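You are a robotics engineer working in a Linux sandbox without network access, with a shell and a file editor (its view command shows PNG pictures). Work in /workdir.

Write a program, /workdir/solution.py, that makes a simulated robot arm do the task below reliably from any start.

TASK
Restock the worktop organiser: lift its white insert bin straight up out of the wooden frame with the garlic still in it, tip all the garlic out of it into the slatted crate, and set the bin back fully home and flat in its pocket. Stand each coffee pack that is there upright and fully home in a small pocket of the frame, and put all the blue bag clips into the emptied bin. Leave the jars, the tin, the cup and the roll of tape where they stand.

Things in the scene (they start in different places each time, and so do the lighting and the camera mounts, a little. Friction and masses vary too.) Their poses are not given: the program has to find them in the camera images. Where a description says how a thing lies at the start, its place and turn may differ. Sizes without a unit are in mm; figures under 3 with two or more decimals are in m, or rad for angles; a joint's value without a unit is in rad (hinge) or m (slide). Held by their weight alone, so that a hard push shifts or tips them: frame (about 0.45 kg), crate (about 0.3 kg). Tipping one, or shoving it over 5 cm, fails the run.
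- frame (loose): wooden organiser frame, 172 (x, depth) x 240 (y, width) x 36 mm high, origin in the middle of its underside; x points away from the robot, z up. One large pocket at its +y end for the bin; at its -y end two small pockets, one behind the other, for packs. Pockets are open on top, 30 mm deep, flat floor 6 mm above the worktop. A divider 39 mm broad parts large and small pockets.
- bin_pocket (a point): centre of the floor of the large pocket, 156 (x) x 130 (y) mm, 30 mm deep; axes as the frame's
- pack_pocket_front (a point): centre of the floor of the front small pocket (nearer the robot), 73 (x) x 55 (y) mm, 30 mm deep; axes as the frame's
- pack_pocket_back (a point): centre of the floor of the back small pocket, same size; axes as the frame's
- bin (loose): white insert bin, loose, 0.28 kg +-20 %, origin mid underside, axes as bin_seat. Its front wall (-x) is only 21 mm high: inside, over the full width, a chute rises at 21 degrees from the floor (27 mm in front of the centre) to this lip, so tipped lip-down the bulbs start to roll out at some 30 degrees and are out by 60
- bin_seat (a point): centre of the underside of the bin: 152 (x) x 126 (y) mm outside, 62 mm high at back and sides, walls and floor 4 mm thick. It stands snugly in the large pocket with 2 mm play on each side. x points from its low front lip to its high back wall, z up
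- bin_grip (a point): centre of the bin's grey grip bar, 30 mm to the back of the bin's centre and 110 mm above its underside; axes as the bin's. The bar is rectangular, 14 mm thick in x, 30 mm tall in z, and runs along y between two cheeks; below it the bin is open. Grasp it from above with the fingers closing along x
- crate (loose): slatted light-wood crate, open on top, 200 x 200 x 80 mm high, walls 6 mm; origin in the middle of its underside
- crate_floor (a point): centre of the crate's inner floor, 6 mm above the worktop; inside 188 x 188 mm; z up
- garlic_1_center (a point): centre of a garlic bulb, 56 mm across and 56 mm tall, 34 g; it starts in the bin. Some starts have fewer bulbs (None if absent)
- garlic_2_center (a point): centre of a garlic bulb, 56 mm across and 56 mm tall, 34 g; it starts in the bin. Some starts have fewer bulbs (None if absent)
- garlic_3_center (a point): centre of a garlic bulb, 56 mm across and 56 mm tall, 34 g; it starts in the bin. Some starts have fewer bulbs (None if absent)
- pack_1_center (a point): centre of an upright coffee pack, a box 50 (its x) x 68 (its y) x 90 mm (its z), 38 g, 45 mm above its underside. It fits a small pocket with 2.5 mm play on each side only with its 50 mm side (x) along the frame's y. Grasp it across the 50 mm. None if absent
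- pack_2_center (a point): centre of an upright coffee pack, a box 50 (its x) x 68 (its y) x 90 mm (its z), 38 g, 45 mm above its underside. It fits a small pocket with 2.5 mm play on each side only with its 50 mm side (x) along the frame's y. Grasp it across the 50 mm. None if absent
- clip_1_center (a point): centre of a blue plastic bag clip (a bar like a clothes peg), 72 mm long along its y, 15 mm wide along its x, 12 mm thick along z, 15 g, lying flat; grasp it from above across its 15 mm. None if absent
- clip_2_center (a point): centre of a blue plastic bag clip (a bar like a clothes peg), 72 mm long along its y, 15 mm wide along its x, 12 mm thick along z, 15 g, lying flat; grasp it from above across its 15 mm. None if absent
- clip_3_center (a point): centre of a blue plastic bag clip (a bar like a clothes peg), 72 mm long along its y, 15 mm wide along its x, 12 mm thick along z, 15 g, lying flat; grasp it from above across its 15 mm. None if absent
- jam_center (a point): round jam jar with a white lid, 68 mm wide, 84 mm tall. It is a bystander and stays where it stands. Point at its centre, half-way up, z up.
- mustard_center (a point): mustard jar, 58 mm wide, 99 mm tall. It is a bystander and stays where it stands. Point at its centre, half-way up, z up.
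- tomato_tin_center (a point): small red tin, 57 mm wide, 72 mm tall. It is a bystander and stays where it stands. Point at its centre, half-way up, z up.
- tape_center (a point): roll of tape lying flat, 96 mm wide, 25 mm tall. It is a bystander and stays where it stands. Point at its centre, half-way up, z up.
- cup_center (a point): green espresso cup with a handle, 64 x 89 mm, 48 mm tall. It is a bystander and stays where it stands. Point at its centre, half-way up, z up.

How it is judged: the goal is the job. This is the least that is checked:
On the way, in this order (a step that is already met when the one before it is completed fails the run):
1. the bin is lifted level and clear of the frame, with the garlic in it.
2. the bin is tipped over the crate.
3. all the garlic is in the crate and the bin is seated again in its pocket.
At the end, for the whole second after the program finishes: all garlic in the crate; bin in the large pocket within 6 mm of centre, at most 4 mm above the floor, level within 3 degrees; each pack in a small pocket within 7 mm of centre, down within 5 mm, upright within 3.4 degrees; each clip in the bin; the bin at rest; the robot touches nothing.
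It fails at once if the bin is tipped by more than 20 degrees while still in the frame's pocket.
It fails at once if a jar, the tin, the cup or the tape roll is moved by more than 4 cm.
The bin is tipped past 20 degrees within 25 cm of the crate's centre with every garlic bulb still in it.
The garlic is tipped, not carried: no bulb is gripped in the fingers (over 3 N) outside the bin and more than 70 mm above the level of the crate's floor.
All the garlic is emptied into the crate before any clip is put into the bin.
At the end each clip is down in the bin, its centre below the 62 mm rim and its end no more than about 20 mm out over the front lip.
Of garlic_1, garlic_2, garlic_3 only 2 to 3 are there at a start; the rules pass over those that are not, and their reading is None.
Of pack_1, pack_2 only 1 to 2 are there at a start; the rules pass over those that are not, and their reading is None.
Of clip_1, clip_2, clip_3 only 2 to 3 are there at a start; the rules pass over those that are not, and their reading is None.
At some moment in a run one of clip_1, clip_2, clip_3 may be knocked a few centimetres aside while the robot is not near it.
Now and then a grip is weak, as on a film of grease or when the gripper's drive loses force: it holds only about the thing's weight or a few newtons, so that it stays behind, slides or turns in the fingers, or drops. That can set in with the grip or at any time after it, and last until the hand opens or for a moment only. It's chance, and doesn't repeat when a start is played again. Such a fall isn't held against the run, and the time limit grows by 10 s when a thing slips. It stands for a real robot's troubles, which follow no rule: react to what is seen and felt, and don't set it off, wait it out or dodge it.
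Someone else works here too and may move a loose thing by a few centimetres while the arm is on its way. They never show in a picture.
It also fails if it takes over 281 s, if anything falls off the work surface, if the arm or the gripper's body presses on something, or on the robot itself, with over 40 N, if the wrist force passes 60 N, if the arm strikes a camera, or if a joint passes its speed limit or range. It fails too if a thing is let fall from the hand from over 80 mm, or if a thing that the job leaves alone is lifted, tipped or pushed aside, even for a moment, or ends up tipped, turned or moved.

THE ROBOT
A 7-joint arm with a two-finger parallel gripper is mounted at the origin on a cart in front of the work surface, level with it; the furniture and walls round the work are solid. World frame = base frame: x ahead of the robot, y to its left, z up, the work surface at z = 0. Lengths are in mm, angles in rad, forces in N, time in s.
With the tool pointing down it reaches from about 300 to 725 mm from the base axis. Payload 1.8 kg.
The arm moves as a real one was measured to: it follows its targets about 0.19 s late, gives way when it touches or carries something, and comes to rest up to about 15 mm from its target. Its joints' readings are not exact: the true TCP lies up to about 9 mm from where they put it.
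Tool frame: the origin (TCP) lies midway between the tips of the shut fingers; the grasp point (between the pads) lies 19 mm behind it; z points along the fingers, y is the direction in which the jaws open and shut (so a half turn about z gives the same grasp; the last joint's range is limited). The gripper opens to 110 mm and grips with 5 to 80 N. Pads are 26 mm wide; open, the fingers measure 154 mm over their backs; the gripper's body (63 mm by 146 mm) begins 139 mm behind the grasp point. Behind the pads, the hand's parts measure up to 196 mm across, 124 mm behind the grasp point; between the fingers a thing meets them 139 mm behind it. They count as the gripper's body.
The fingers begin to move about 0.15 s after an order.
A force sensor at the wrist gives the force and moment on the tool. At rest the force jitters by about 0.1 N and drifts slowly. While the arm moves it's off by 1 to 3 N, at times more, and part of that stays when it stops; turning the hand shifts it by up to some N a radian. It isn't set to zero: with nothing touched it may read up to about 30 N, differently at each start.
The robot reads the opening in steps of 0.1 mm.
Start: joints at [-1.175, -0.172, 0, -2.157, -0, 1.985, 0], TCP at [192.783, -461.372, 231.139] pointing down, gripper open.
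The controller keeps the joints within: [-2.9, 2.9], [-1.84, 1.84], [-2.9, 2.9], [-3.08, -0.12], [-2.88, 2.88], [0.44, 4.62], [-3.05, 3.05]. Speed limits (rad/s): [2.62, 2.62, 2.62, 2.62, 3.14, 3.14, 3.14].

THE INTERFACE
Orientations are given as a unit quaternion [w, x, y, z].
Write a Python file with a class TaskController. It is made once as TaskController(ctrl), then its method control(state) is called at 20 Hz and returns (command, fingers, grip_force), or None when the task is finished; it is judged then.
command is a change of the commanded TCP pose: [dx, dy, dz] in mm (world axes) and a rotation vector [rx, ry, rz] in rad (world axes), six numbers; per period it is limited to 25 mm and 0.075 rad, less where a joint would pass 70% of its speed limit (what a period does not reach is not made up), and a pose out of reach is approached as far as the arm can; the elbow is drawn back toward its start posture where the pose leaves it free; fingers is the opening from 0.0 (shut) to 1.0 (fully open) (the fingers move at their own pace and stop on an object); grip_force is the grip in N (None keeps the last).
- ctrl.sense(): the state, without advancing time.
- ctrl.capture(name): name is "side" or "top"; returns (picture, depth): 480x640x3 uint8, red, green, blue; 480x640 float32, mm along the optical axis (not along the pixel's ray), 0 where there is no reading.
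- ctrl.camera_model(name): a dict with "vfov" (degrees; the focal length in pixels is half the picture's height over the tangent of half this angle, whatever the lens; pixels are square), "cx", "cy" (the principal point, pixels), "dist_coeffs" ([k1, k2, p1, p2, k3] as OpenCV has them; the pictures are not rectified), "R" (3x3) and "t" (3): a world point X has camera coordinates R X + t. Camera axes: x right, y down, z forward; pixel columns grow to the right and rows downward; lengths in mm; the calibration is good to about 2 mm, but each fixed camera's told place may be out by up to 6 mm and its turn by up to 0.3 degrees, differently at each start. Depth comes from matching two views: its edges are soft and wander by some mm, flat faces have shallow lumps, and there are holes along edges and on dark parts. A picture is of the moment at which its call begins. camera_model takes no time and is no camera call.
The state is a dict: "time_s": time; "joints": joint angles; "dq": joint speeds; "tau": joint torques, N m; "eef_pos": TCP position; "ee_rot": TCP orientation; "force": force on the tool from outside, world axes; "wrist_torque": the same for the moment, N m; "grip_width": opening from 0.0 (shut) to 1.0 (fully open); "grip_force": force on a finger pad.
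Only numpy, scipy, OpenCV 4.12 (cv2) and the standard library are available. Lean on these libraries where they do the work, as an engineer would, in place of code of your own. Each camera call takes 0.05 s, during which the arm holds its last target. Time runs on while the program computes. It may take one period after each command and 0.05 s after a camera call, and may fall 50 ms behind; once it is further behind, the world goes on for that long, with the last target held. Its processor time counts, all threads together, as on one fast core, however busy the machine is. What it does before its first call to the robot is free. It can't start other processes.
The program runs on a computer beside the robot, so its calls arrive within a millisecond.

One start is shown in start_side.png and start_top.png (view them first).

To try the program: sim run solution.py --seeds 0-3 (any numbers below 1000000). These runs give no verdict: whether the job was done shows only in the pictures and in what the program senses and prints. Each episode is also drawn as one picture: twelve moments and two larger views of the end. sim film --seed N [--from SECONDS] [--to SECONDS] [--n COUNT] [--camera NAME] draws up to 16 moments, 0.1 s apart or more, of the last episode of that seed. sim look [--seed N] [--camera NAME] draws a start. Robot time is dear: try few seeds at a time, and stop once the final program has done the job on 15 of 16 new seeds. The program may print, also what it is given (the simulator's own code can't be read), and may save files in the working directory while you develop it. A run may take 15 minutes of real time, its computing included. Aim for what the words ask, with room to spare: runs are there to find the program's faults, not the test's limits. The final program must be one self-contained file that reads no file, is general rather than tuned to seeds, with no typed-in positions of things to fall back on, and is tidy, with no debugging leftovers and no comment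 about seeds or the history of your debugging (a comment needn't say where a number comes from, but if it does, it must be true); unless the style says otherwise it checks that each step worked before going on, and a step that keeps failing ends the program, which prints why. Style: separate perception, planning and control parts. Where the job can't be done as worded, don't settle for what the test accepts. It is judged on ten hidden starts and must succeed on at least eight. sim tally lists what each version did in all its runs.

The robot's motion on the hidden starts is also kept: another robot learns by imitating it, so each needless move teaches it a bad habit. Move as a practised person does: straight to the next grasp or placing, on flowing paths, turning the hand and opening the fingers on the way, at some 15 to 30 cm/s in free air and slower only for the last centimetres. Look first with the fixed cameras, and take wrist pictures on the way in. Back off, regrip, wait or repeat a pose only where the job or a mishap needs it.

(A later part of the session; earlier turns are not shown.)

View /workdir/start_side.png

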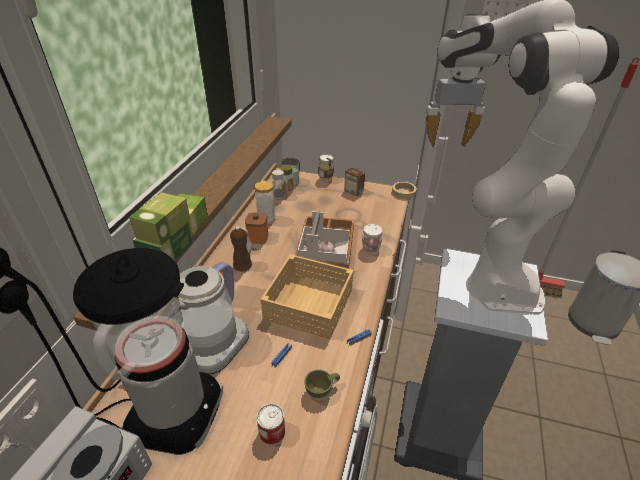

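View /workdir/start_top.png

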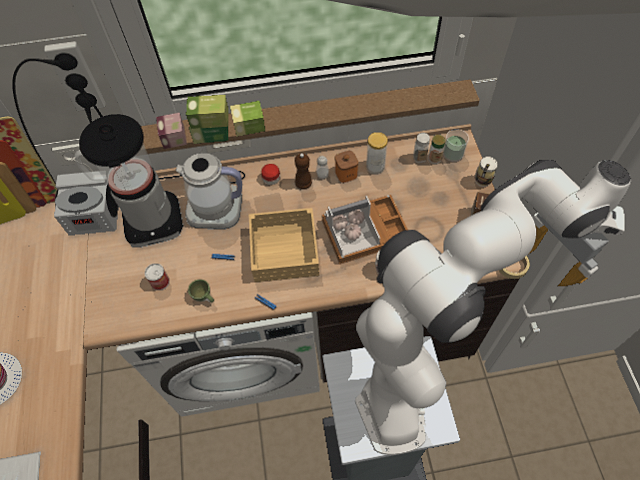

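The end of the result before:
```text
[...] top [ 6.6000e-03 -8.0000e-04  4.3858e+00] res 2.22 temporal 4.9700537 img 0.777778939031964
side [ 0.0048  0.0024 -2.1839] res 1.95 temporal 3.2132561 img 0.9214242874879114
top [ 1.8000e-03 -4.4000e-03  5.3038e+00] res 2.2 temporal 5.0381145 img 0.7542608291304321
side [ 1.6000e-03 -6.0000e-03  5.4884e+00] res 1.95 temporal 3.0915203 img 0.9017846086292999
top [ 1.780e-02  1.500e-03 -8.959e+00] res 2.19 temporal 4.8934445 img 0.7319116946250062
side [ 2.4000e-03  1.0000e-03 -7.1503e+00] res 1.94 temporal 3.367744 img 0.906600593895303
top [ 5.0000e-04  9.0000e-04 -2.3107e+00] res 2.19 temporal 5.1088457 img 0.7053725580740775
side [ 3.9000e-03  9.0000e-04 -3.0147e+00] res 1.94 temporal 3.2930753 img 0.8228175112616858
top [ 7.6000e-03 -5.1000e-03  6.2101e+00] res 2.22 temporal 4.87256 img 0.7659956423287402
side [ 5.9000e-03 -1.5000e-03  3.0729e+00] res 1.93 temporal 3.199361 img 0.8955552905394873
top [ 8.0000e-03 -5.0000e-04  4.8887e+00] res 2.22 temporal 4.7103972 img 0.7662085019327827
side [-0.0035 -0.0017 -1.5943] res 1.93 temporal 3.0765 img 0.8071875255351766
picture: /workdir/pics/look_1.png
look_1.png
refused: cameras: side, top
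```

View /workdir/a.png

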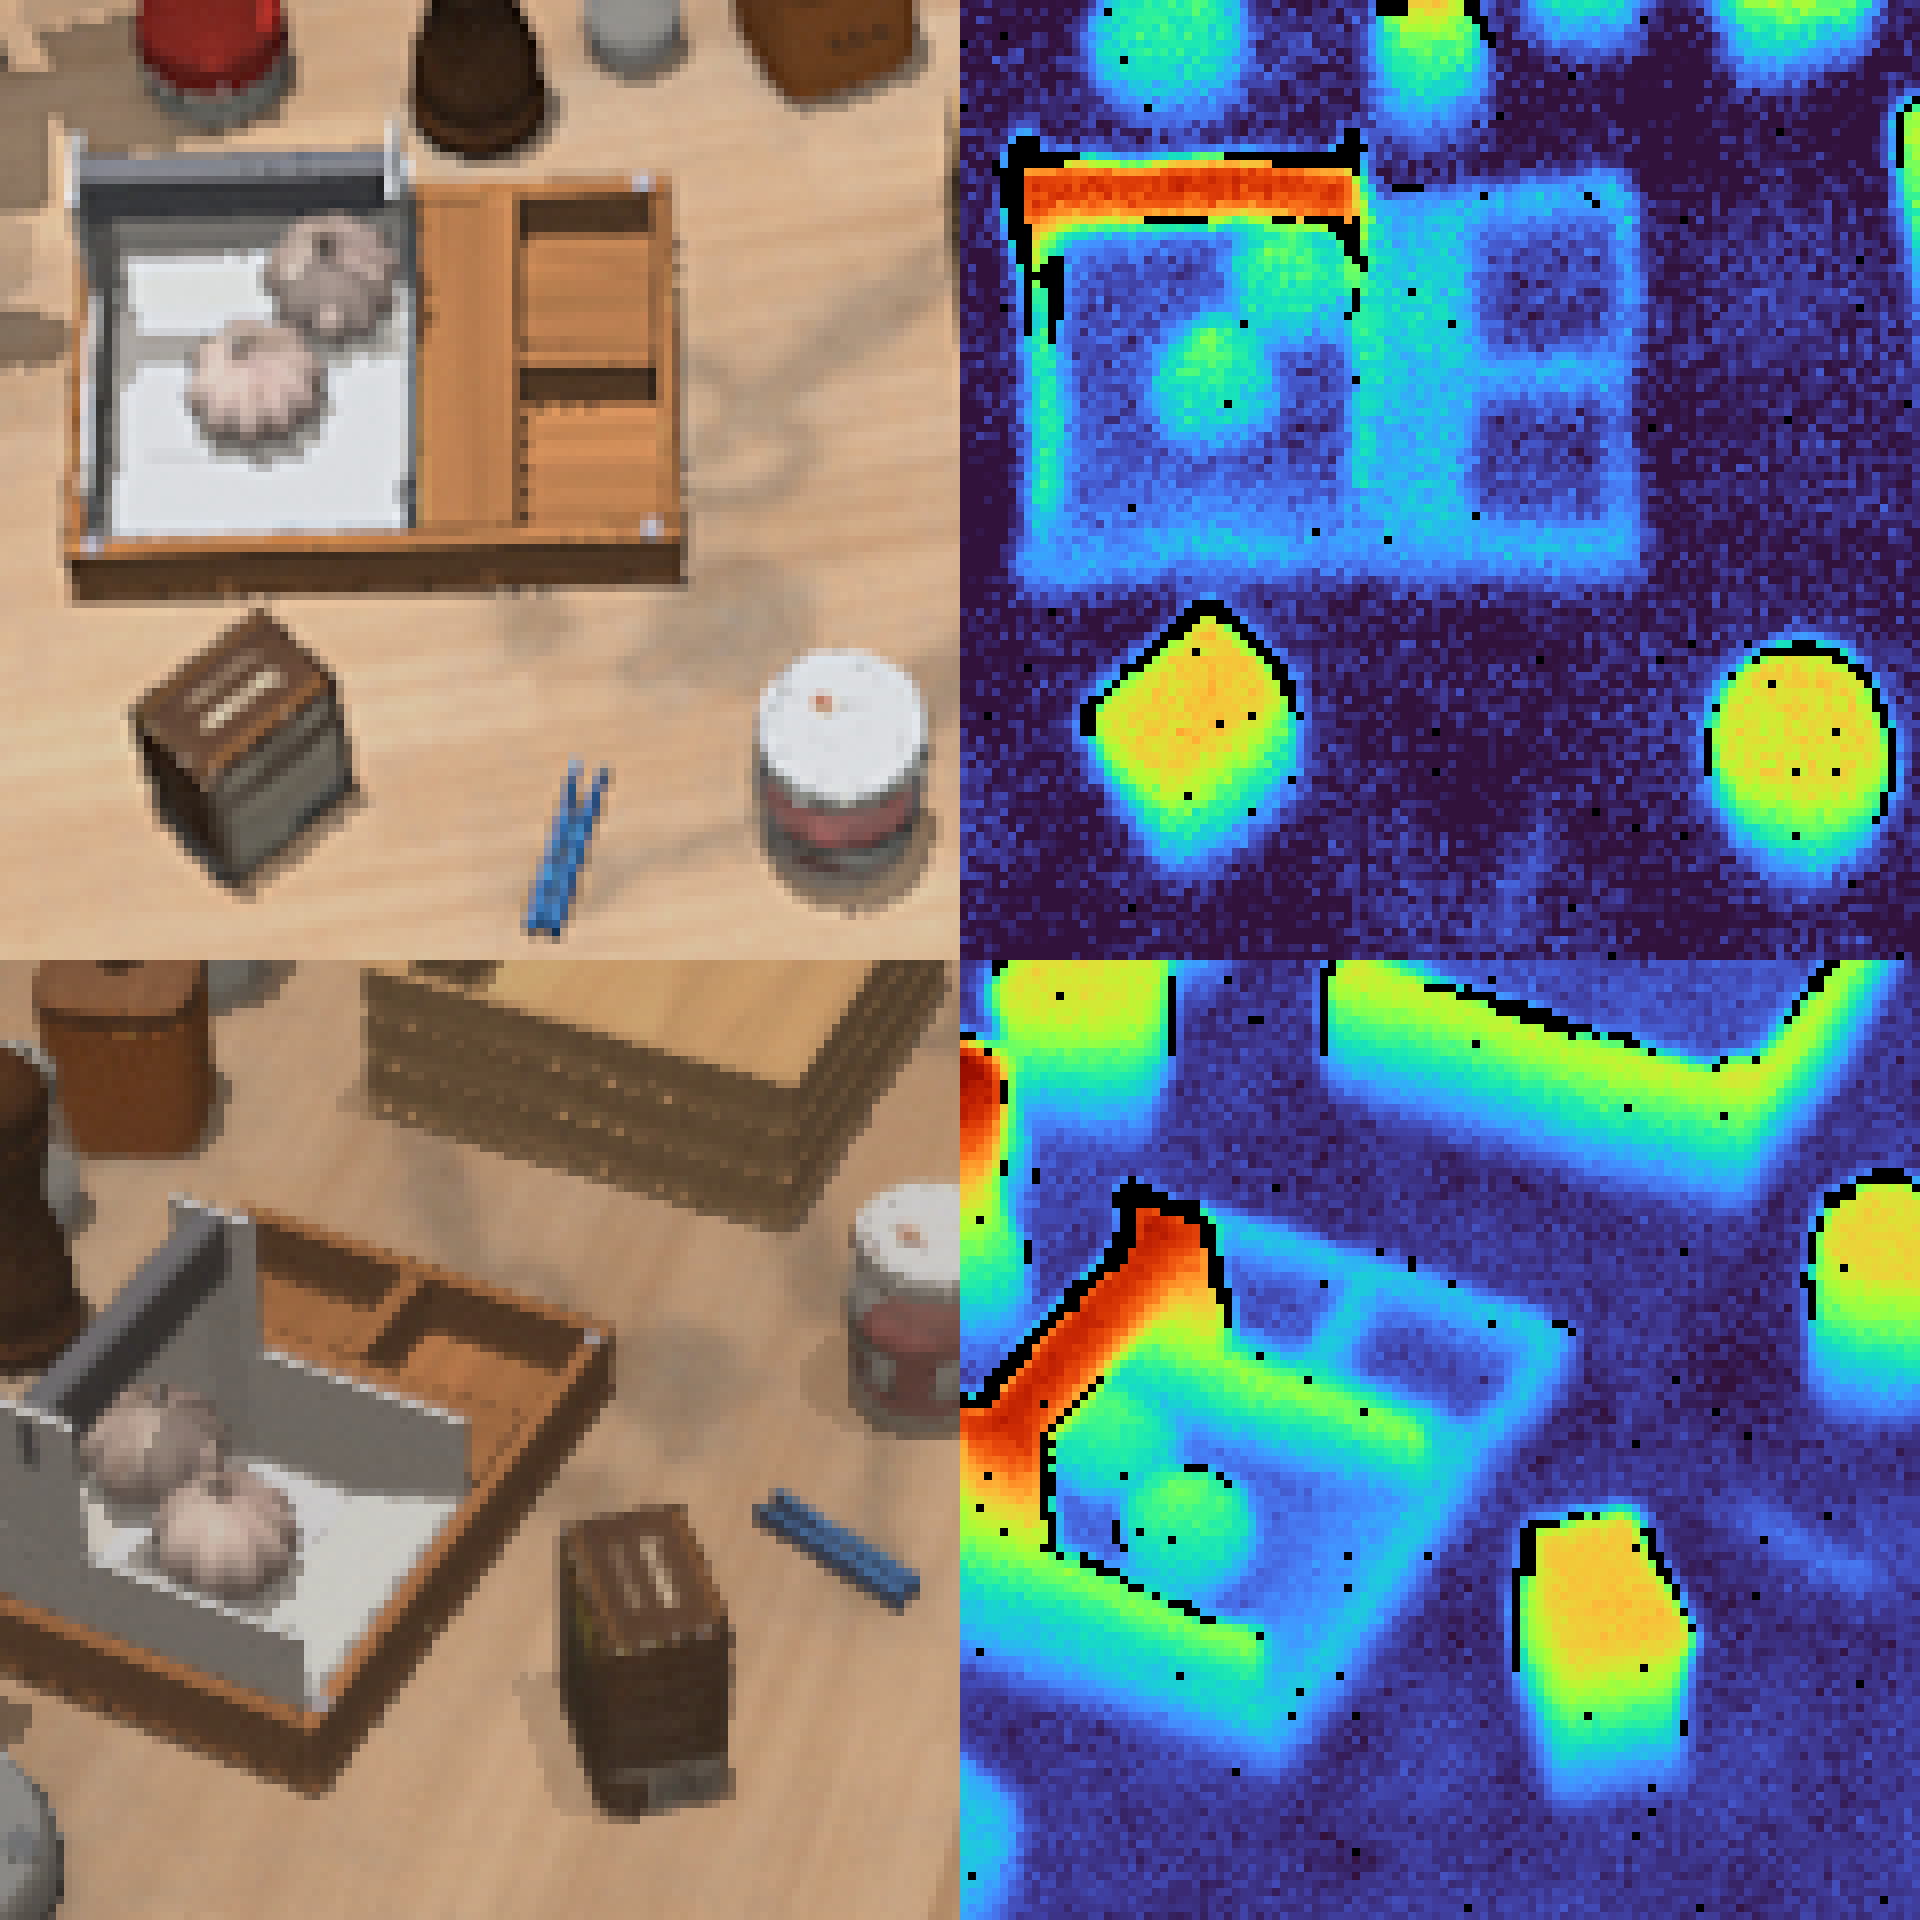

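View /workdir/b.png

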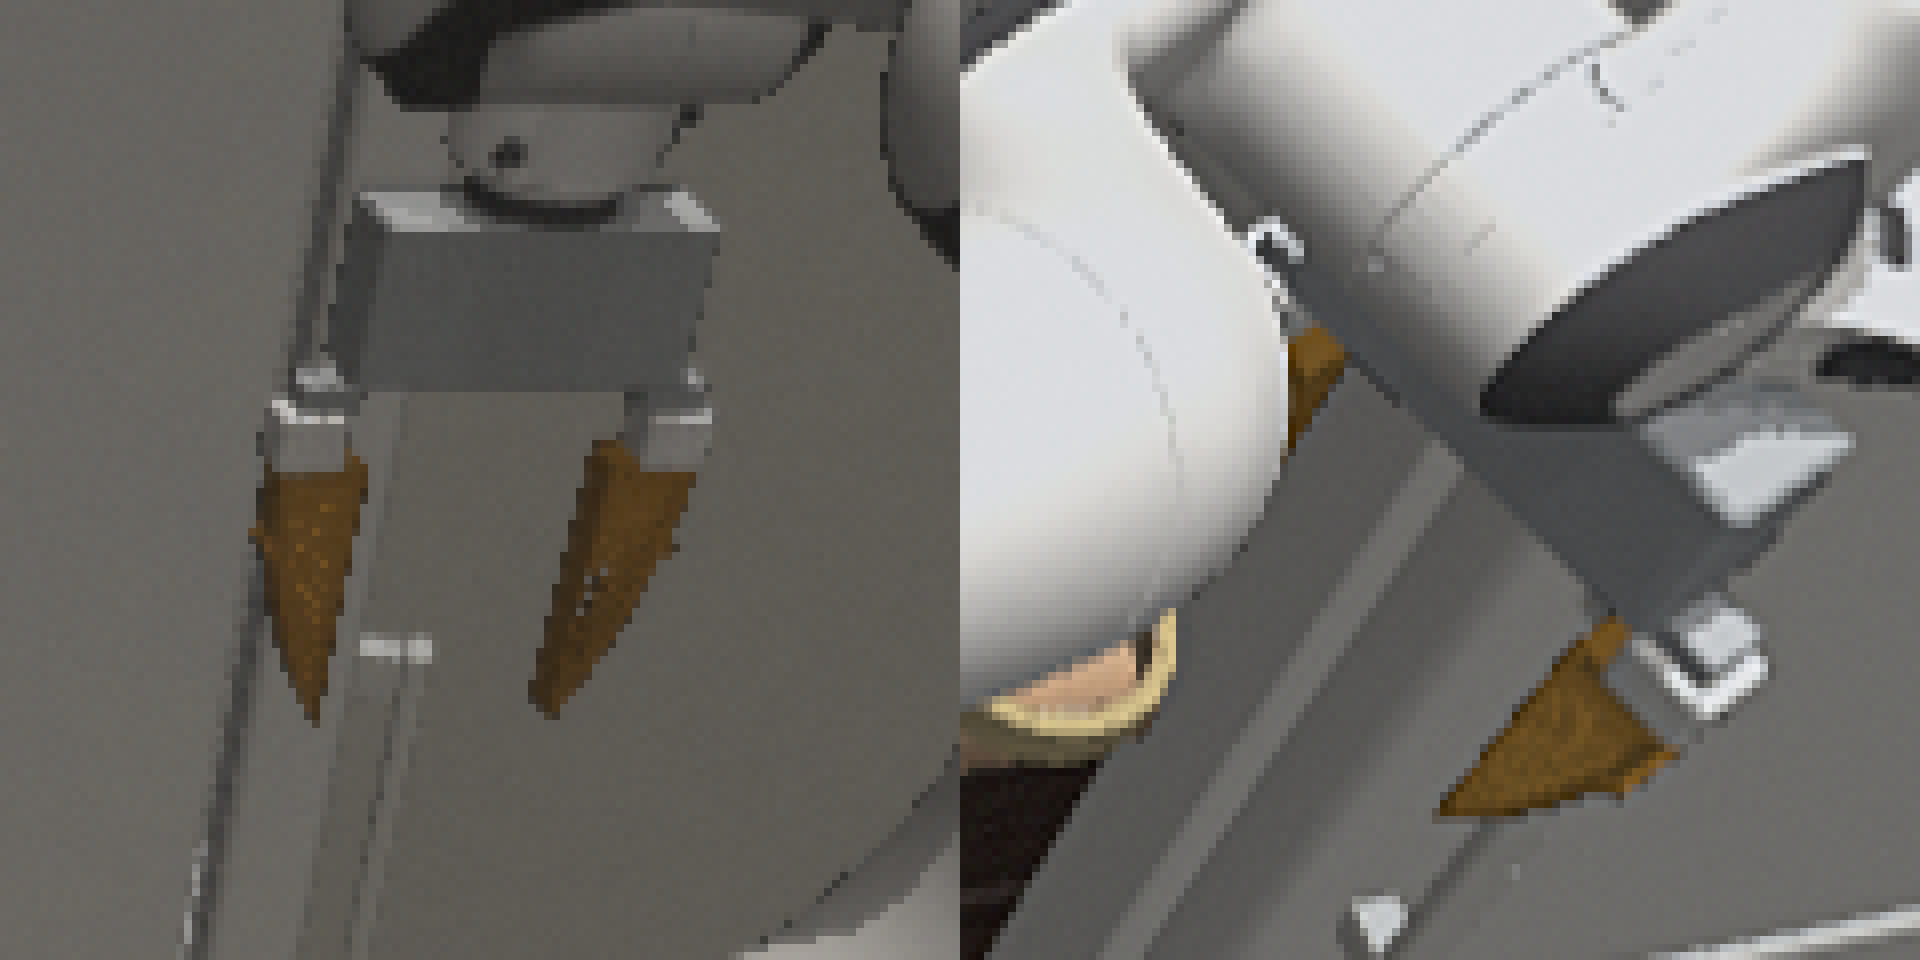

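```bash
cd /workdir; cat > exp1.py <<'E'
import numpy as np, pickle
from scipy.spatial.transform import Rotation as Rot
def down(yaw): return Rot.from_euler('z',yaw)*Rot.from_euler('x',np.pi)
class TaskController:
    def __init__(s, ctrl):
        s.c=ctrl; s.g=None; s.log=[]; s.shots=[]
    def control(s, st):
        s.st=st
        if s.g is None:
            s.p=st['eef_pos'].copy(); s.r=Rot.from_quat(st['ee_rot'],scalar_first=True); s.f=1.; s.g=s.run()
        p0,r0=s.p.copy(),s.r
        try: next(s.g)
        except StopIteration:
            pickle.dump(dict(log=s.log,shots=s.shots,m={n:s.c.camera_model(n) for n in('top','side')}),open('/workdir/data/exp1.pkl','wb')); return None
        s.log.append((st,s.p.copy(),s.r.as_quat()))
        return np.r_[s.p-p0,(s.r*r0.inv()).as_rotvec()],s.f,40
    def move(s,p,r,T):
        p0,r0=s.p.copy(),s.r; w=(r*r0.inv()).as_rotvec(); n=int(T*20)
        for i in range(1,n+1):
            u=i/n; u=u**3*(10-15*u+6*u*u)
            s.p=p0+(np.array(p)-p0)*u; s.r=Rot.from_rotvec(w*u)*r0; yield
    def wait(s,T):
        for i in range(int(T*20)): yield
    def shot(s):
        s.shots.append(dict(st=s.c.sense(),top=s.c.capture('top'),side=s.c.capture('side')))
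    def run(s):
        s.shot()
        for p,y,f in [((400,-380,200),-1.2,1),((420,-200,150),0,.6),((560,-200,150),-1.57,.6),((560,0,150),0,.4),((560,200,180),1.57,.4),((420,350,150),0.7,.2),((520,380,100),0,0.)]:
            s.f=f
            yield from s.move(p,down(y),2.3)
            yield from s.wait(1.2)
            s.shot()
        for ax in range(3):
          for sg in(1,-1):
            for i in range(30):
                s.p=s.p+np.eye(3)[ax]*0.5*sg; yield
            yield from s.wait(.5)
        yield from s.move((520,380,30),down(0),1.)
        yield from s.wait(.5)
        f0=s.st['force'].copy()
        for i in range(120):
            s.p=s.p-[0,0,0.7]; yield
            if s.st['force'][2]-f0[2]>12: break
        yield from s.wait(.8)
        s.shot()
        yield from s.move((520,380,100),down(0),1.)
        yield from s.wait(.5)
E
sim run exp1.py --seeds 4; cat > an.py <<'E'
import pickle,numpy as np
from scipy.spatial.transform import Rotation as Rot
np.set_printoptions(precision=2,suppress=True,linewidth=200,formatter={'float':'{:7.2f}'.format})
d=pickle.load(open('data/exp1.pkl','rb'));L=d['log']
f0=L[0][0]['force'];t0=L[0][0]['wrist_torque']
for i,(st,p,q) in enumerate(L):
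    if i%(7 if i<490 else 4)==0: print('%.2f'%st['time_s'],p,st['eef_pos']-p,np.degrees((Rot.from_quat(st['ee_rot'],scalar_first=True)*Rot.from_quat(q).inv()).as_rotvec()),st['force']-f0,st['wrist_torque']-t0,'%.1f'%(st['grip_width']*110))
E
python3 an.py
```

```text
seed 4: ran (46.15 s)
  peaks (forces smoothed over 0.04 s; joint_speed as a share of its limit): {'wrist_N': 13.4, 'joint_speed': 0.43}
seed 4 drawn, picture: /workdir/pics/film_9_4.png
1 run
0.00 [ 193.10 -461.87  231.98] [  -0.02   -0.01    0.00] [  -0.00   -0.00    0.00] [   0.00    0.00    0.00] [   0.00    0.00    0.00] 109.9
0.45 [ 201.32 -458.61  230.71] [  -7.76   -3.06    1.28] [  -0.01    0.01    0.12] [  -0.10    0.14    0.25] [  -0.01    0.03   -0.01] 109.9
0.80 [ 234.31 -445.56  225.61] [ -27.39  -10.21    6.07] [  -0.07    0.18    0.88] [   0.01   -0.34    0.75] [  -0.03    0.05   -0.01] 109.9
1.15 [ 288.12 -424.27  217.29] [ -42.18  -11.64    8.34] [   0.15    0.76    1.21] [  -0.13    0.26    0.66] [  -0.03    0.00   -0.01] 109.9
1.50 [ 344.90 -401.80  208.52] [ -44.24   -9.54    6.64] [  -0.14    0.97    1.34] [   0.60   -0.01   -1.09] [  -0.00   -0.06   -0.01] 109.9
1.85 [ 385.07 -385.91  202.31] [ -31.45   -3.82    4.95] [  -0.09    0.78    1.21] [   0.74    0.63   -0.05] [   0.01   -0.10   -0.01] 109.9
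2.20 [ 399.48 -380.21  200.08] [ -13.36    3.03    1.68] [   0.25    0.57    0.95] [   0.38    0.46    0.17] [  -0.01   -0.09   -0.01] 109.9
2.55 [ 400.00 -380.00  200.00] [  -4.65    5.52    0.28] [   0.38    0.48    0.85] [   0.11    0.25   -0.06] [  -0.02   -0.06   -0.01] 109.9
2.90 [ 400.00 -380.00  200.00] [  -4.96    4.66    0.51] [   0.36    0.45    0.75] [   0.01    0.23    0.19] [  -0.03   -0.03    0.00] 109.9
3.25 [ 400.00 -380.00  200.00] [  -4.84    4.78    0.53] [   0.37    0.45    0.77] [  -0.14    0.42    0.13] [  -0.03   -0.05    0.00] 109.9
3.60 [ 400.00 -379.98  200.00] [  -4.84    4.79    0.52] [   0.37    0.45    0.77] [   0.21    0.12    0.04] [  -0.03   -0.05   -0.00] 109.9
4.05 [ 400.80 -372.83  198.01] [  -5.11   -1.81    2.51] [   0.36    0.45   -1.89] [  -0.07   -0.10   -0.15] [  -0.06   -0.02   -0.00] 68.2
4.40 [ 403.99 -344.13  190.04] [  -1.25  -20.39    8.43] [   0.45    0.64   -8.75] [  -0.13   -0.35    0.57] [  -0.07   -0.04   -0.01] 66.1
4.75 [ 409.19 -297.33  177.04] [   1.10  -36.42    6.65] [   0.55    1.18  -13.28] [   0.98   -1.23    0.35] [  -0.09   -0.08   -0.04] 65.9
5.10 [ 414.67 -247.93  163.32] [   1.12  -36.66    7.44] [   0.07    1.48  -13.39] [   1.13    0.26   -0.44] [  -0.01   -0.10   -0.08] 66.1
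5.45 [ 418.56 -212.99  153.61] [   1.03  -24.79    4.36] [  -0.13    1.54   -9.24] [   0.87   -0.56   -0.85] [   0.05   -0.09   -0.12] 65.9
5.80 [ 419.95 -200.45  150.13] [   1.17   -9.57    0.27] [  -0.21    1.54   -3.36] [   1.67   -0.40    0.28] [   0.07   -0.09   -0.15] 65.9
6.15 [ 420.00 -200.00  150.00] [   1.51   -2.67   -1.18] [  -0.25    1.51   -0.65] [   1.71   -0.42   -0.32] [   0.05   -0.09   -0.15] 65.9
6.50 [ 420.00 -200.00  150.00] [   1.46   -2.93   -1.00] [  -0.14    1.42   -0.54] [   1.53   -0.64   -0.04] [   0.01   -0.07   -0.16] 65.9
6.85 [ 420.00 -200.00  150.00] [   1.71   -2.30   -0.97] [  -0.03    1.37   -0.51] [   1.56   -0.67    0.10] [   0.02   -0.07   -0.15] 65.9
7.20 [ 420.01 -200.00  150.00] [   1.86   -1.91   -0.93] [   0.06    1.32   -0.49] [   1.69   -0.86    0.18] [   0.01   -0.08   -0.16] 65.9
7.65 [ 425.58 -200.00  150.00] [  -3.40   -1.74   -0.85] [   0.16    1.24    3.09] [   1.68   -0.55   -0.01] [   0.03   -0.07   -0.15] 65.9
8.00 [ 447.90 -200.00  150.00] [ -21.99   -1.00    0.07] [   0.02    0.84   11.39] [   0.75    0.19   -0.10] [   0.04   -0.01   -0.13] 65.9
8.35 [ 484.30 -200.00  150.00] [ -34.19    0.39    3.44] [  -0.19    0.20   17.30] [   0.50    0.06    0.07] [   0.02   -0.00   -0.11] 66.1
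8.70 [ 522.72 -200.00  150.00] [ -30.53    2.02    2.57] [  -0.06   -0.66   17.61] [   0.44   -0.15   -0.18] [  -0.01   -0.00   -0.04] 66.1
9.05 [ 549.90 -200.00  150.00] [ -16.36    4.22    0.67] [   0.19   -1.53   12.22] [  -0.54    0.37    0.56] [  -0.04   -0.02    0.01] 65.9
9.40 [ 559.65 -200.00  150.00] [  -3.13    4.58   -0.46] [   0.50   -1.44    4.49] [  -0.13    0.65    0.05] [  -0.05   -0.02    0.02] 65.9
9.75 [ 560.00 -200.00  150.00] [   2.87    3.41   -1.15] [   0.56   -1.32    0.86] [  -0.04    0.53    0.10] [  -0.06    0.00    0.03] 65.9
10.10 [ 560.00 -200.00  150.00] [   2.81    2.77   -1.04] [   0.49   -1.27    0.61] [  -0.06    0.61    0.05] [  -0.05   -0.00    0.04] 65.9
10.45 [ 560.00 -200.00  150.00] [   2.73    2.51   -1.07] [   0.43   -1.24    0.61] [  -0.36    0.44   -0.03] [  -0.06    0.01    0.03] 65.9
10.80 [ 560.00 -199.98  150.00] [   2.65    2.24   -1.11] [   0.37   -1.22    0.59] [  -0.18    0.37    0.11] [  -0.04    0.00    0.04] 65.9
11.25 [ 560.00 -192.03  150.00] [   2.89   -4.96   -1.12] [   0.37   -1.19   -2.89] [  -0.31    0.41   -0.05] [  -0.07    0.02    0.04] 44.5
11.60 [ 560.00 -160.15  150.00] [   6.82  -23.03   -1.29] [   0.53   -1.04  -11.55] [  -0.43   -0.05   -0.44] [  -0.11    0.02    0.03] 44.0
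11.95 [ 560.00 -108.14  150.00] [  13.09  -34.87   -3.91] [   0.88   -0.56  -17.52] [   0.01   -0.64    0.93] [  -0.09   -0.04   -0.01] 44.0
12.30 [ 560.00  -53.26  150.00] [  12.06  -31.45   -3.30] [   1.03   -0.06  -17.87] [  -0.45   -0.61   -0.60] [  -0.02   -0.06   -0.06] 44.0
12.65 [ 560.00  -14.43  150.00] [   9.34  -17.63   -2.27] [   1.02    0.17  -12.49] [   1.67   -0.01    0.23] [   0.03   -0.04   -0.12] 44.0
13.00 [ 560.00   -0.50  150.00] [   7.96   -1.46   -2.25] [   0.99    0.23   -4.82] [   1.66   -0.13    0.29] [   0.02   -0.05   -0.14] 44.0
13.35 [ 560.00    0.00  150.00] [   7.80    5.63   -2.33] [   0.97    0.23   -1.20] [   1.37   -0.47    0.21] [   0.01   -0.06   -0.15] 44.0
13.70 [ 560.00    0.00  150.00] [   7.75    4.15   -2.53] [   0.85    0.24   -0.96] [   1.35   -0.36   -0.04] [  -0.00   -0.06   -0.16] 44.0
14.05 [ 560.00    0.00  150.00] [   7.74    3.84   -2.56] [   0.73    0.24   -0.92] [   1.61   -0.51    0.08] [   0.01   -0.05   -0.15] 44.0
14.40 [ 560.00    0.02  150.00] [   7.73    3.37   -2.59] [   0.64    0.24   -0.90] [   1.61   -0.51   -0.08] [   0.00   -0.06   -0.16] 44.0
14.85 [ 560.00    7.97  151.20] [   7.74   -4.16   -3.72] [   0.55    0.25   -3.97] [   1.45   -1.13    0.15] [  -0.02   -0.06   -0.16] 44.0
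15.20 [ 560.00   39.85  155.98] [   7.97  -21.51   -6.92] [   0.51    0.14  -11.55] [   1.89   -1.34   -0.14] [  -0.05   -0.05   -0.17] 44.0
15.55 [ 560.00   91.86  163.78] [   6.62  -32.83  -10.51] [   0.66   -0.20  -17.49] [   1.76   -1.17   -0.30] [  -0.02    0.00   -0.20] 44.0
15.90 [ 560.00  146.74  172.01] [   3.90  -29.90   -9.17] [   1.06   -0.61  -17.90] [   2.33   -0.59    0.28] [   0.01    0.01   -0.22] 44.0
16.25 [ 560.00  185.57  177.84] [  -0.14  -18.31   -2.82] [   1.11   -0.86  -12.56] [   1.61    0.62    0.32] [   0.03    0.05   -0.21] 44.0
16.60 [ 560.00  199.50  179.92] [   0.08   -2.29   -1.46] [   1.11   -0.83   -4.88] [   2.86    0.16   -0.05] [   0.01    0.04   -0.20] 44.0
16.95 [ 560.00  200.00  180.00] [   0.86    5.23   -1.00] [   1.11   -0.79   -1.26] [   2.35    1.11    0.25] [  -0.01    0.05   -0.20] 44.0
17.30 [ 560.00  200.00  180.00] [   1.68    3.53   -1.12] [   0.92   -0.84   -0.99] [   2.44    1.06    0.06] [  -0.02    0.04   -0.19] 44.0
17.65 [ 560.00  200.00  180.00] [   1.95    3.06   -1.24] [   0.77   -0.89   -0.93] [   2.55    1.13    0.06] [  -0.01    0.03   -0.20] 44.0
18.00 [ 559.99  200.01  180.00] [   2.31    2.38   -1.31] [   0.62   -0.94   -0.89] [   2.48    1.22    0.11] [   0.00    0.04   -0.19] 44.0
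18.45 [ 554.42  205.98  178.80] [   7.92   -3.66   -0.22] [   0.48   -0.99    1.14] [   2.31    0.96    0.23] [  -0.01    0.04   -0.19] 22.6
18.80 [ 532.10  229.89  174.02] [  25.27  -16.31    3.91] [   0.36   -0.92    6.51] [   2.78    0.18    0.09] [  -0.04   -0.01   -0.20] 22.1
19.15 [ 495.70  268.89  166.22] [  34.73  -24.20    2.02] [  -0.10    0.31    9.96] [   3.40    0.56   -0.05] [   0.03   -0.06   -0.21] 21.9
19.50 [ 457.28  310.05  157.99] [  31.56  -24.96    3.63] [  -0.57    0.92   10.30] [   2.35    0.00    0.16] [   0.08   -0.05   -0.22] 21.9
19.85 [ 430.10  339.18  152.16] [  21.48  -16.01    1.83] [  -0.75    0.82    7.38] [   1.81   -0.43   -0.29] [   0.12   -0.02   -0.23] 21.9
20.20 [ 420.35  349.62  150.08] [   9.59   -4.86   -0.69] [  -0.85    0.74    3.05] [   2.39    0.04    0.49] [   0.13   -0.03   -0.24] 21.9
20.55 [ 420.00  350.00  150.00] [   4.62    0.06   -1.61] [  -0.89    0.70    1.02] [   2.28   -0.19    0.22] [   0.11   -0.06   -0.23] 21.9
20.90 [ 420.00  350.00  150.00] [   5.56   -1.05   -1.56] [  -0.94    0.65    0.82] [   2.26   -0.18    0.31] [   0.10   -0.06   -0.22] 21.9
21.25 [ 420.00  350.00  150.00] [   5.58   -1.07   -1.56] [  -0.99    0.61    0.84] [   2.08   -0.02    0.32] [   0.11   -0.06   -0.22] 21.9
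21.60 [ 420.01  350.00  150.00] [   5.72   -1.26   -1.54] [  -1.03    0.58    0.84] [   1.95   -0.07    0.35] [   0.10   -0.05   -0.23] 21.9
22.05 [ 423.98  351.20  148.01] [   2.14   -2.65    0.48] [  -1.04    0.54    2.23] [   2.29    0.31    0.44] [   0.12   -0.05   -0.23] 0.5
22.40 [ 439.93  355.98  140.04] [  -9.94   -8.53    8.54] [  -0.85    0.26    5.57] [   2.38   -0.00    0.73] [   0.10   -0.03   -0.21] 0.4
22.75 [ 465.93  363.78  127.04] [ -22.02  -15.02   12.30] [  -0.65    0.14    8.18] [   1.07   -0.04    0.73] [   0.08   -0.01   -0.22] 0.4
23.10 [ 493.37  372.01  113.32] [ -22.60  -15.84   12.29] [  -0.64    0.18    8.39] [   1.53   -0.18    0.01] [   0.09   -0.05   -0.20] 0.4
23.45 [ 512.79  377.84  103.61] [ -15.33  -13.97    8.36] [  -0.74    0.06    6.07] [   1.78   -0.46    0.14] [   0.10   -0.08   -0.18] 0.4
23.80 [ 519.75  379.92  100.13] [  -5.04   -9.57    2.88] [  -0.62   -0.10    2.65] [   1.67   -0.89    0.59] [   0.09   -0.08   -0.17] 0.4
24.15 [ 520.00  380.00  100.00] [   0.03   -6.85    0.73] [  -0.54   -0.21    1.06] [   1.28   -0.58    0.11] [   0.09   -0.05   -0.18] 0.4
24.50 [ 520.00  380.00  100.00] [   0.43   -6.56    1.04] [  -0.51   -0.25    0.93] [   1.30   -0.48    0.16] [   0.09   -0.05   -0.17] 0.4
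24.85 [ 520.00  380.00  100.00] [   0.43   -6.56    1.03] [  -0.51   -0.25    0.92] [   1.43   -0.32    0.16] [   0.09   -0.05   -0.18] 0.4
25.40 [ 521.50  380.00  100.00] [  -1.08   -6.57    1.04] [  -0.51   -0.25    0.90] [   1.28   -0.64   -0.10] [   0.09   -0.04   -0.17] 0.4
25.60 [ 523.50  380.00  100.00] [  -2.44   -6.12    1.28] [  -0.48   -0.30    0.90] [   1.20   -0.56    0.20] [   0.08   -0.05   -0.18] 0.4
25.80 [ 525.50  380.00  100.00] [  -2.91   -5.03    1.38] [  -0.42   -0.38    0.90] [   1.28   -0.48    0.09] [   0.08   -0.04   -0.17] 0.4
26.00 [ 527.50  380.00  100.00] [  -2.83   -4.33    1.21] [  -0.38   -0.47    0.85] [   1.03   -0.42    0.43] [   0.07   -0.04   -0.17] 0.4
26.20 [ 529.50  380.00  100.00] [  -2.55   -3.85    1.04] [  -0.35   -0.57    0.77] [   1.30   -0.62    0.00] [   0.07   -0.04   -0.17] 0.4
26.40 [ 531.50  380.00  100.00] [  -2.28   -3.28    0.97] [  -0.31   -0.67    0.71] [   0.93   -0.78   -0.16] [   0.07   -0.03   -0.17] 0.4
26.60 [ 533.50  380.00  100.00] [  -1.95   -2.83    0.88] [  -0.25   -0.76    0.62] [   1.28   -0.50    0.09] [   0.08   -0.02   -0.17] 0.4
26.80 [ 535.00  380.00  100.00] [  -1.02   -2.53    0.78] [  -0.19   -0.85    0.52] [   1.34   -0.48    0.17] [   0.08   -0.02   -0.17] 0.4
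27.00 [ 535.00  380.00  100.00] [   1.12   -2.25    0.64] [  -0.14   -0.92    0.43] [   1.50   -0.40    0.14] [   0.06   -0.03   -0.16] 0.4
27.20 [ 535.00  380.00  100.00] [   1.70   -2.08    0.42] [  -0.13   -0.94    0.41] [   1.29   -0.57    0.01] [   0.07   -0.02   -0.17] 0.4
27.40 [ 533.50  380.00  100.00] [   3.26   -2.04    0.44] [  -0.13   -0.94    0.41] [   1.27   -0.37    0.17] [   0.07   -0.02   -0.18] 0.4
27.60 [ 531.50  380.00  100.00] [   5.26   -2.06    0.42] [  -0.13   -0.94    0.41] [   1.31   -0.40    0.38] [   0.07   -0.02   -0.16] 0.4
27.80 [ 529.50  380.00  100.00] [   7.26   -2.04    0.44] [  -0.13   -0.94    0.41] [   1.15   -0.35    0.23] [   0.07   -0.01   -0.17] 0.4
28.00 [ 527.50  380.00  100.00] [   9.25   -2.05    0.42] [  -0.13   -0.94    0.41] [   1.38   -0.31    0.30] [   0.06   -0.02   -0.16] 0.4
28.20 [ 525.50  380.00  100.00] [  10.97   -1.66    0.41] [  -0.12   -0.93    0.45] [   1.19   -0.72   -0.02] [   0.06   -0.02   -0.16] 0.4
28.40 [ 523.50  380.00  100.00] [  12.28   -0.74    0.38] [  -0.09   -0.91    0.54] [   1.50   -0.87    0.40] [   0.06   -0.03   -0.16] 0.4
28.60 [ 521.50  380.00  100.00] [  12.98   -0.34   -0.39] [  -0.12   -0.81    0.62] [   1.43   -0.66    0.48] [   0.05   -0.03   -0.16] 0.4
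28.80 [ 520.00  380.00  100.00] [  12.86   -0.21   -1.54] [  -0.17   -0.67    0.70] [   1.46   -0.57   -0.15] [   0.08   -0.04   -0.16] 0.4
29.00 [ 520.00  380.00  100.00] [  11.49   -0.06   -2.49] [  -0.23   -0.56    0.77] [   1.42   -0.51   -0.04] [   0.08   -0.02   -0.17] 0.4
29.20 [ 520.00  380.00  100.00] [  11.27    0.01   -2.61] [  -0.24   -0.55    0.78] [   1.52   -0.36    0.11] [   0.07   -0.04   -0.17] 0.4
29.40 [ 520.00  381.50  100.00] [  11.27   -1.50   -2.62] [  -0.24   -0.55    0.78] [   1.43   -0.42    0.01] [   0.07   -0.04   -0.16] 0.4
29.60 [ 520.00  383.50  100.00] [  10.85   -2.95   -2.64] [  -0.23   -0.54    0.77] [   1.41   -0.55   -0.07] [   0.06   -0.05   -0.17] 0.4
29.80 [ 520.00  385.50  100.00] [   9.78   -3.42   -2.63] [  -0.21   -0.53    0.78] [   1.71   -0.67   -0.13] [   0.08   -0.04   -0.16] 0.4
30.00 [ 520.00  387.50  100.00] [   8.67   -3.90   -2.63] [  -0.20   -0.52    0.78] [   1.68   -0.84    0.10] [   0.07   -0.04   -0.16] 0.4
30.20 [ 520.00  389.50  100.00] [   7.71   -4.58   -2.64] [  -0.18   -0.52    0.77] [   1.49   -0.66   -0.05] [   0.07   -0.04   -0.16] 0.4
30.40 [ 520.00  391.50  100.00] [   6.76   -5.27   -2.62] [  -0.17   -0.51    0.77] [   1.51   -0.53   -0.26] [   0.07   -0.04   -0.16] 0.4
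30.60 [ 520.00  393.50  100.00] [   5.77   -5.93   -2.63] [  -0.16   -0.50    0.77] [   1.65   -0.45    0.12] [   0.08   -0.05   -0.16] 0.4
30.80 [ 520.00  395.00  100.00] [   4.93   -6.00   -2.47] [  -0.14   -0.51    0.76] [   1.56   -0.55    0.24] [   0.07   -0.04   -0.17] 0.4
31.00 [ 520.00  395.00  100.00] [   4.62   -4.42   -1.83] [  -0.09   -0.58    0.77] [   1.12   -0.67   -0.12] [   0.07   -0.03   -0.17] 0.4
31.20 [ 520.00  395.00  100.00] [   4.63   -4.14   -1.67] [  -0.08   -0.59    0.77] [   1.46   -0.79   -0.13] [   0.06   -0.03   -0.17] 0.4
31.40 [ 520.00  393.50  100.00] [   4.61   -2.62   -1.67] [  -0.08   -0.59    0.77] [   1.36   -0.69   -0.29] [   0.07   -0.04   -0.17] 0.4
31.60 [ 520.00  391.50  100.00] [   4.62   -0.63   -1.66] [  -0.08   -0.59    0.77] [   1.51   -0.55   -0.12] [   0.06   -0.04   -0.17] 0.4
31.80 [ 520.00  389.50  100.00] [   4.61    1.37   -1.68] [  -0.08   -0.59    0.77] [   1.44   -0.70   -0.50] [   0.05   -0.03   -0.16] 0.4
32.00 [ 520.00  387.50  100.00] [   4.71    3.24   -1.68] [  -0.08   -0.59    0.76] [   1.35   -0.77   -0.05] [   0.07   -0.03   -0.17] 0.4
32.20 [ 520.00  385.50  100.00] [   5.46    4.24   -1.68] [  -0.11   -0.61    0.66] [   1.25   -0.57    0.05] [   0.06   -0.04   -0.16] 0.4
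32.40 [ 520.00  383.50  100.00] [   6.48    4.87   -1.68] [  -0.12   -0.62    0.52] [   1.53   -0.31   -0.30] [   0.08   -0.04   -0.16] 0.4
32.60 [ 520.00  381.50  100.00] [   7.45    5.54   -1.67] [  -0.13   -0.63    0.38] [   1.18   -0.60    0.08] [   0.08   -0.04   -0.17] 0.4
32.80 [ 520.00  380.00  100.00] [   8.20    5.72   -1.83] [  -0.16   -0.62    0.25] [   1.37   -0.29    0.24] [   0.08   -0.04   -0.16] 0.4
33.00 [ 520.00  380.00  100.00] [   8.47    4.22   -2.45] [  -0.21   -0.56    0.13] [   1.25   -0.78    0.11] [   0.07   -0.04   -0.16] 0.4
33.20 [ 520.00  380.00  100.00] [   8.45    3.95   -2.60] [  -0.22   -0.55    0.11] [   1.39   -0.60    0.11] [   0.07   -0.04   -0.17] 0.4
33.40 [ 520.00  380.00  101.50] [   8.45    3.96   -4.10] [  -0.22   -0.55    0.11] [   1.31   -0.60   -0.02] [   0.07   -0.04   -0.16] 0.4
33.60 [ 520.00  380.00  103.50] [   8.51    3.99   -5.91] [  -0.21   -0.56    0.11] [   1.13   -0.66   -0.09] [   0.07   -0.05   -0.16] 0.4
33.80 [ 520.00  380.00  105.50] [   8.93    4.31   -6.47] [  -0.13   -0.66    0.11] [   1.38   -0.46    0.10] [   0.06   -0.04   -0.16] 0.4
34.00 [ 520.00  380.00  107.50] [   9.53    4.76   -6.36] [  -0.02   -0.81    0.11] [   1.40   -0.56   -0.05] [   0.07   -0.02   -0.16] 0.4
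34.20 [ 520.00  380.00  109.50] [  10.07    5.15   -6.46] [   0.07   -0.95    0.11] [   1.44   -0.65   -0.04] [   0.06   -0.01   -0.16] 0.4
34.40 [ 520.00  380.00  111.50] [  10.20    5.23   -6.71] [   0.12   -1.01    0.11] [   1.35   -0.65   -0.20] [   0.07   -0.02   -0.17] 0.4
34.60 [ 520.00  380.00  113.50] [   9.87    4.99   -6.88] [   0.12   -1.01    0.11] [   1.58   -0.69   -0.05] [   0.06   -0.03   -0.16] 0.4
34.80 [ 520.00  380.00  115.00] [   9.54    4.72   -6.46] [   0.12   -1.01    0.11] [   1.37   -0.37   -0.19] [   0.06   -0.04   -0.16] 0.4
35.00 [ 520.00  380.00  115.00] [   9.30    4.54   -4.74] [   0.12   -1.02    0.10] [   1.64   -0.66   -0.16] [   0.05   -0.02   -0.15] 0.4
35.20 [ 520.00  380.00  115.00] [   9.26    4.51   -4.35] [   0.13   -1.02    0.11] [   1.38   -0.78   -0.13] [   0.05   -0.02   -0.17] 0.4
35.40 [ 520.00  380.00  113.50] [   9.24    4.49   -2.84] [   0.12   -1.02    0.10] [   1.48   -0.55   -0.22] [   0.05   -0.01   -0.17] 0.4
35.60 [ 520.00  380.00  111.50] [   9.23    4.51   -0.86] [   0.12   -1.02    0.11] [   1.52   -0.70   -0.18] [   0.05   -0.02   -0.17] 0.4
35.80 [ 520.00  380.00  109.50] [   9.18    4.47    1.09] [   0.12   -1.01    0.11] [   1.59   -0.43   -0.21] [   0.06   -0.03   -0.17] 0.4
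36.00 [ 520.00  380.00  107.50] [   8.40    3.89    2.17] [   0.05   -0.92    0.11] [   1.74   -0.66   -0.01] [   0.05   -0.03   -0.16] 0.4
36.20 [ 520.00  380.00  105.50] [   7.20    3.02    2.77] [  -0.05   -0.78    0.11] [   1.64   -0.39    0.01] [   0.06   -0.03   -0.16] 0.4
36.40 [ 520.00  380.00  103.50] [   6.07    2.19    3.45] [  -0.15   -0.65    0.11] [   1.71   -0.62    0.10] [   0.07   -0.03   -0.17] 0.4
36.60 [ 520.00  380.00  101.50] [   4.98    1.38    4.18] [  -0.24   -0.52    0.11] [   1.49   -0.46    0.17] [   0.07   -0.04   -0.17] 0.4
36.80 [ 520.00  380.00  100.00] [   3.87    0.58    4.41] [  -0.34   -0.39    0.11] [   1.58   -0.59    0.20] [   0.08   -0.05   -0.17] 0.4
37.00 [ 520.00  380.00  100.00] [   3.07   -0.04    3.11] [  -0.42   -0.27    0.11] [   1.62   -0.77   -0.23] [   0.08   -0.05   -0.17] 0.4
37.20 [ 520.00  380.00  100.00] [   2.94   -0.12    2.75] [  -0.44   -0.25    0.11] [   1.69   -0.40   -0.28] [   0.08   -0.06   -0.17] 0.4
37.40 [ 520.00  380.00   98.14] [   2.94   -0.11    4.62] [  -0.44   -0.25    0.11] [   1.67   -0.49   -0.13] [   0.08   -0.06   -0.17] 0.4
37.60 [ 520.00  380.00   83.54] [   2.50   -0.44   18.36] [  -0.49   -0.18    0.11] [   1.38   -0.22    0.03] [   0.10   -0.08   -0.16] 0.4
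37.80 [ 520.00  380.00   58.48] [   0.74   -1.71   33.94] [  -0.69    0.10    0.12] [   1.56   -0.55    0.94] [   0.09   -0.06   -0.16] 0.4
38.00 [ 520.00  380.00   37.25] [   0.38   -1.81   31.30] [  -0.69    0.12    0.14] [   1.38   -0.51   -0.16] [   0.10   -0.07   -0.17] 0.4
38.20 [ 520.00  380.00   30.08] [  -0.45   -2.35   12.41] [  -0.81    0.31    0.16] [   1.48   -0.58   -0.48] [   0.10   -0.08   -0.17] 0.4
38.40 [ 520.00  380.00   30.00] [  -0.65   -2.60    0.34] [  -0.91    0.46    0.16] [   1.54   -0.49   -0.79] [   0.10   -0.09   -0.17] 0.4
38.60 [ 520.00  380.00   30.00] [  -0.34   -2.41   -0.08] [  -0.88    0.42    0.16] [   1.70   -0.55    0.18] [   0.10   -0.09   -0.17] 0.4
38.80 [ 520.00  380.00   29.30] [  -0.27   -2.35    0.62] [  -0.87    0.41    0.16] [   1.42   -0.78    0.03] [   0.09   -0.08   -0.17] 0.4
39.00 [ 520.00  380.00   26.50] [  -0.22   -2.33    3.44] [  -0.87    0.40    0.15] [   1.34   -0.73    0.11] [   0.10   -0.08   -0.17] 0.4
39.20 [ 520.00  380.00   23.70] [  -0.03   -2.16    6.23] [  -0.84    0.37    0.16] [   1.56   -0.59    0.19] [   0.10   -0.08   -0.17] 0.4
39.40 [ 520.00  380.00   20.90] [   0.24   -1.97    7.54] [  -0.82    0.33    0.15] [   1.34   -0.69    0.39] [   0.10   -0.08   -0.16] 0.4
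39.60 [ 520.00  380.00   18.10] [   0.23   -1.96    7.14] [  -0.82    0.34    0.16] [   1.62   -0.46   -0.32] [   0.10   -0.08   -0.16] 0.4
39.80 [ 520.00  380.00   15.30] [   0.24   -1.96    6.85] [  -0.83    0.35    0.16] [   1.18   -0.40   -0.18] [   0.11   -0.08   -0.17] 0.4
40.00 [ 520.00  380.00   12.50] [   0.27   -1.93    6.91] [  -0.83    0.35    0.16] [   1.34   -0.38    0.12] [   0.10   -0.08   -0.17] 0.4
40.20 [ 520.00  380.00    9.70] [   0.26   -1.92    6.97] [  -0.83    0.35    0.16] [   1.31   -0.59    0.24] [   0.10   -0.08   -0.18] 0.4
40.40 [ 520.00  380.00    6.90] [   0.26   -1.90    6.97] [  -0.83    0.36    0.17] [   1.58   -0.36   -0.13] [   0.10   -0.07   -0.18] 0.4
40.60 [ 520.00  380.00    4.10] [   0.27   -1.90    6.96] [  -0.82    0.36    0.17] [   1.55   -0.58    0.18] [   0.09   -0.07   -0.16] 0.4
40.80 [ 520.00  380.00    1.30] [   0.27   -1.89    6.96] [  -0.82    0.36    0.17] [   1.39   -0.60    0.10] [   0.11   -0.08   -0.17] 0.4
41.00 [ 520.00  380.00   -1.50] [   0.31   -1.90    6.98] [  -0.82    0.36    0.17] [   1.28   -0.47    0.14] [   0.10   -0.07   -0.16] 0.4
41.20 [ 520.00  380.00   -4.30] [   0.35   -1.85    8.60] [  -0.82    0.35    0.17] [   0.40   -1.05    3.42] [  -0.10    0.22   -0.16] 0.4
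41.40 [ 520.00  380.00   -7.10] [   0.34   -1.85   11.37] [  -0.82    0.35    0.17] [   0.65   -1.13    3.71] [  -0.08    0.22   -0.17] 0.4
41.60 [ 520.00  380.00   -9.90] [   0.34   -1.84   14.01] [  -0.80    0.34    0.17] [   0.28   -1.34    5.21] [  -0.18    0.35   -0.16] 0.4
41.80 [ 520.00  380.00  -12.70] [   0.34   -1.85   16.66] [  -0.79    0.32    0.17] [   0.17   -1.83    6.84] [  -0.27    0.49   -0.16] 0.4
42.00 [ 520.00  380.00  -15.50] [   0.33   -1.84   19.34] [  -0.78    0.31    0.17] [  -0.25   -2.12    8.76] [  -0.35    0.63   -0.17] 0.4
42.20 [ 520.00  380.00  -18.30] [   0.35   -1.85   22.02] [  -0.77    0.30    0.17] [  -0.79   -2.19   10.30] [  -0.44    0.76   -0.17] 0.4
42.40 [ 520.00  380.00  -21.10] [   0.33   -1.83   24.70] [  -0.76    0.29    0.17] [  -1.17   -2.34   11.90] [  -0.52    0.90   -0.16] 0.4
42.60 [ 520.00  380.00  -21.10] [   0.34   -1.84   24.62] [  -0.76    0.28    0.17] [  -1.42   -2.51   13.15] [  -0.59    1.01   -0.16] 0.4
42.80 [ 520.00  380.00  -21.10] [   0.34   -1.83   24.61] [  -0.76    0.28    0.17] [  -1.17   -2.54   13.20] [  -0.59    1.01   -0.16] 0.4
43.00 [ 520.00  380.00  -21.10] [   0.33   -1.84   24.60] [  -0.76    0.28    0.17] [  -1.46   -2.42   13.03] [  -0.59    1.01   -0.17] 0.4
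43.20 [ 520.00  380.00  -21.10] [   0.35   -1.83   24.62] [  -0.76    0.28    0.17] [  -1.25   -2.42   12.98] [  -0.59    1.01   -0.16] 0.4
43.50 [ 520.00  380.00  -14.09] [   0.33   -1.83   17.59] [  -0.76    0.28    0.17] [  -1.45   -2.45   13.33] [  -0.59    1.01   -0.16] 0.4
43.70 [ 520.00  380.00   17.34] [   0.51   -1.71  -13.41] [  -0.74    0.25    0.17] [  -1.48   -2.40    8.00] [  -0.59    0.98   -0.17] 0.4
43.90 [ 520.00  380.00   61.56] [   2.64   -0.15  -52.72] [  -0.48   -0.11    0.17] [   1.67   -1.23   -2.36] [   0.06   -0.03   -0.17] 0.4
44.10 [ 520.00  380.00   92.99] [   6.87    2.77  -51.74] [  -0.15   -0.59    0.14] [   2.19    0.08   -0.98] [   0.08   -0.05   -0.17] 0.4
44.30 [ 520.00  380.00  100.00] [   8.44    3.70  -14.61] [   0.12   -0.98    0.11] [   1.18   -0.40    0.74] [   0.08   -0.04   -0.17] 0.4
44.50 [ 520.00  380.00  100.00] [   7.91    3.24    2.32] [   0.29   -1.24    0.09] [   1.40   -0.71    0.88] [   0.04    0.00   -0.16] 0.4
44.70 [ 520.00  380.00  100.00] [   7.36    2.83    1.64] [   0.22   -1.13    0.09] [   1.52   -0.63   -0.08] [   0.05   -0.02   -0.16] 0.4
```

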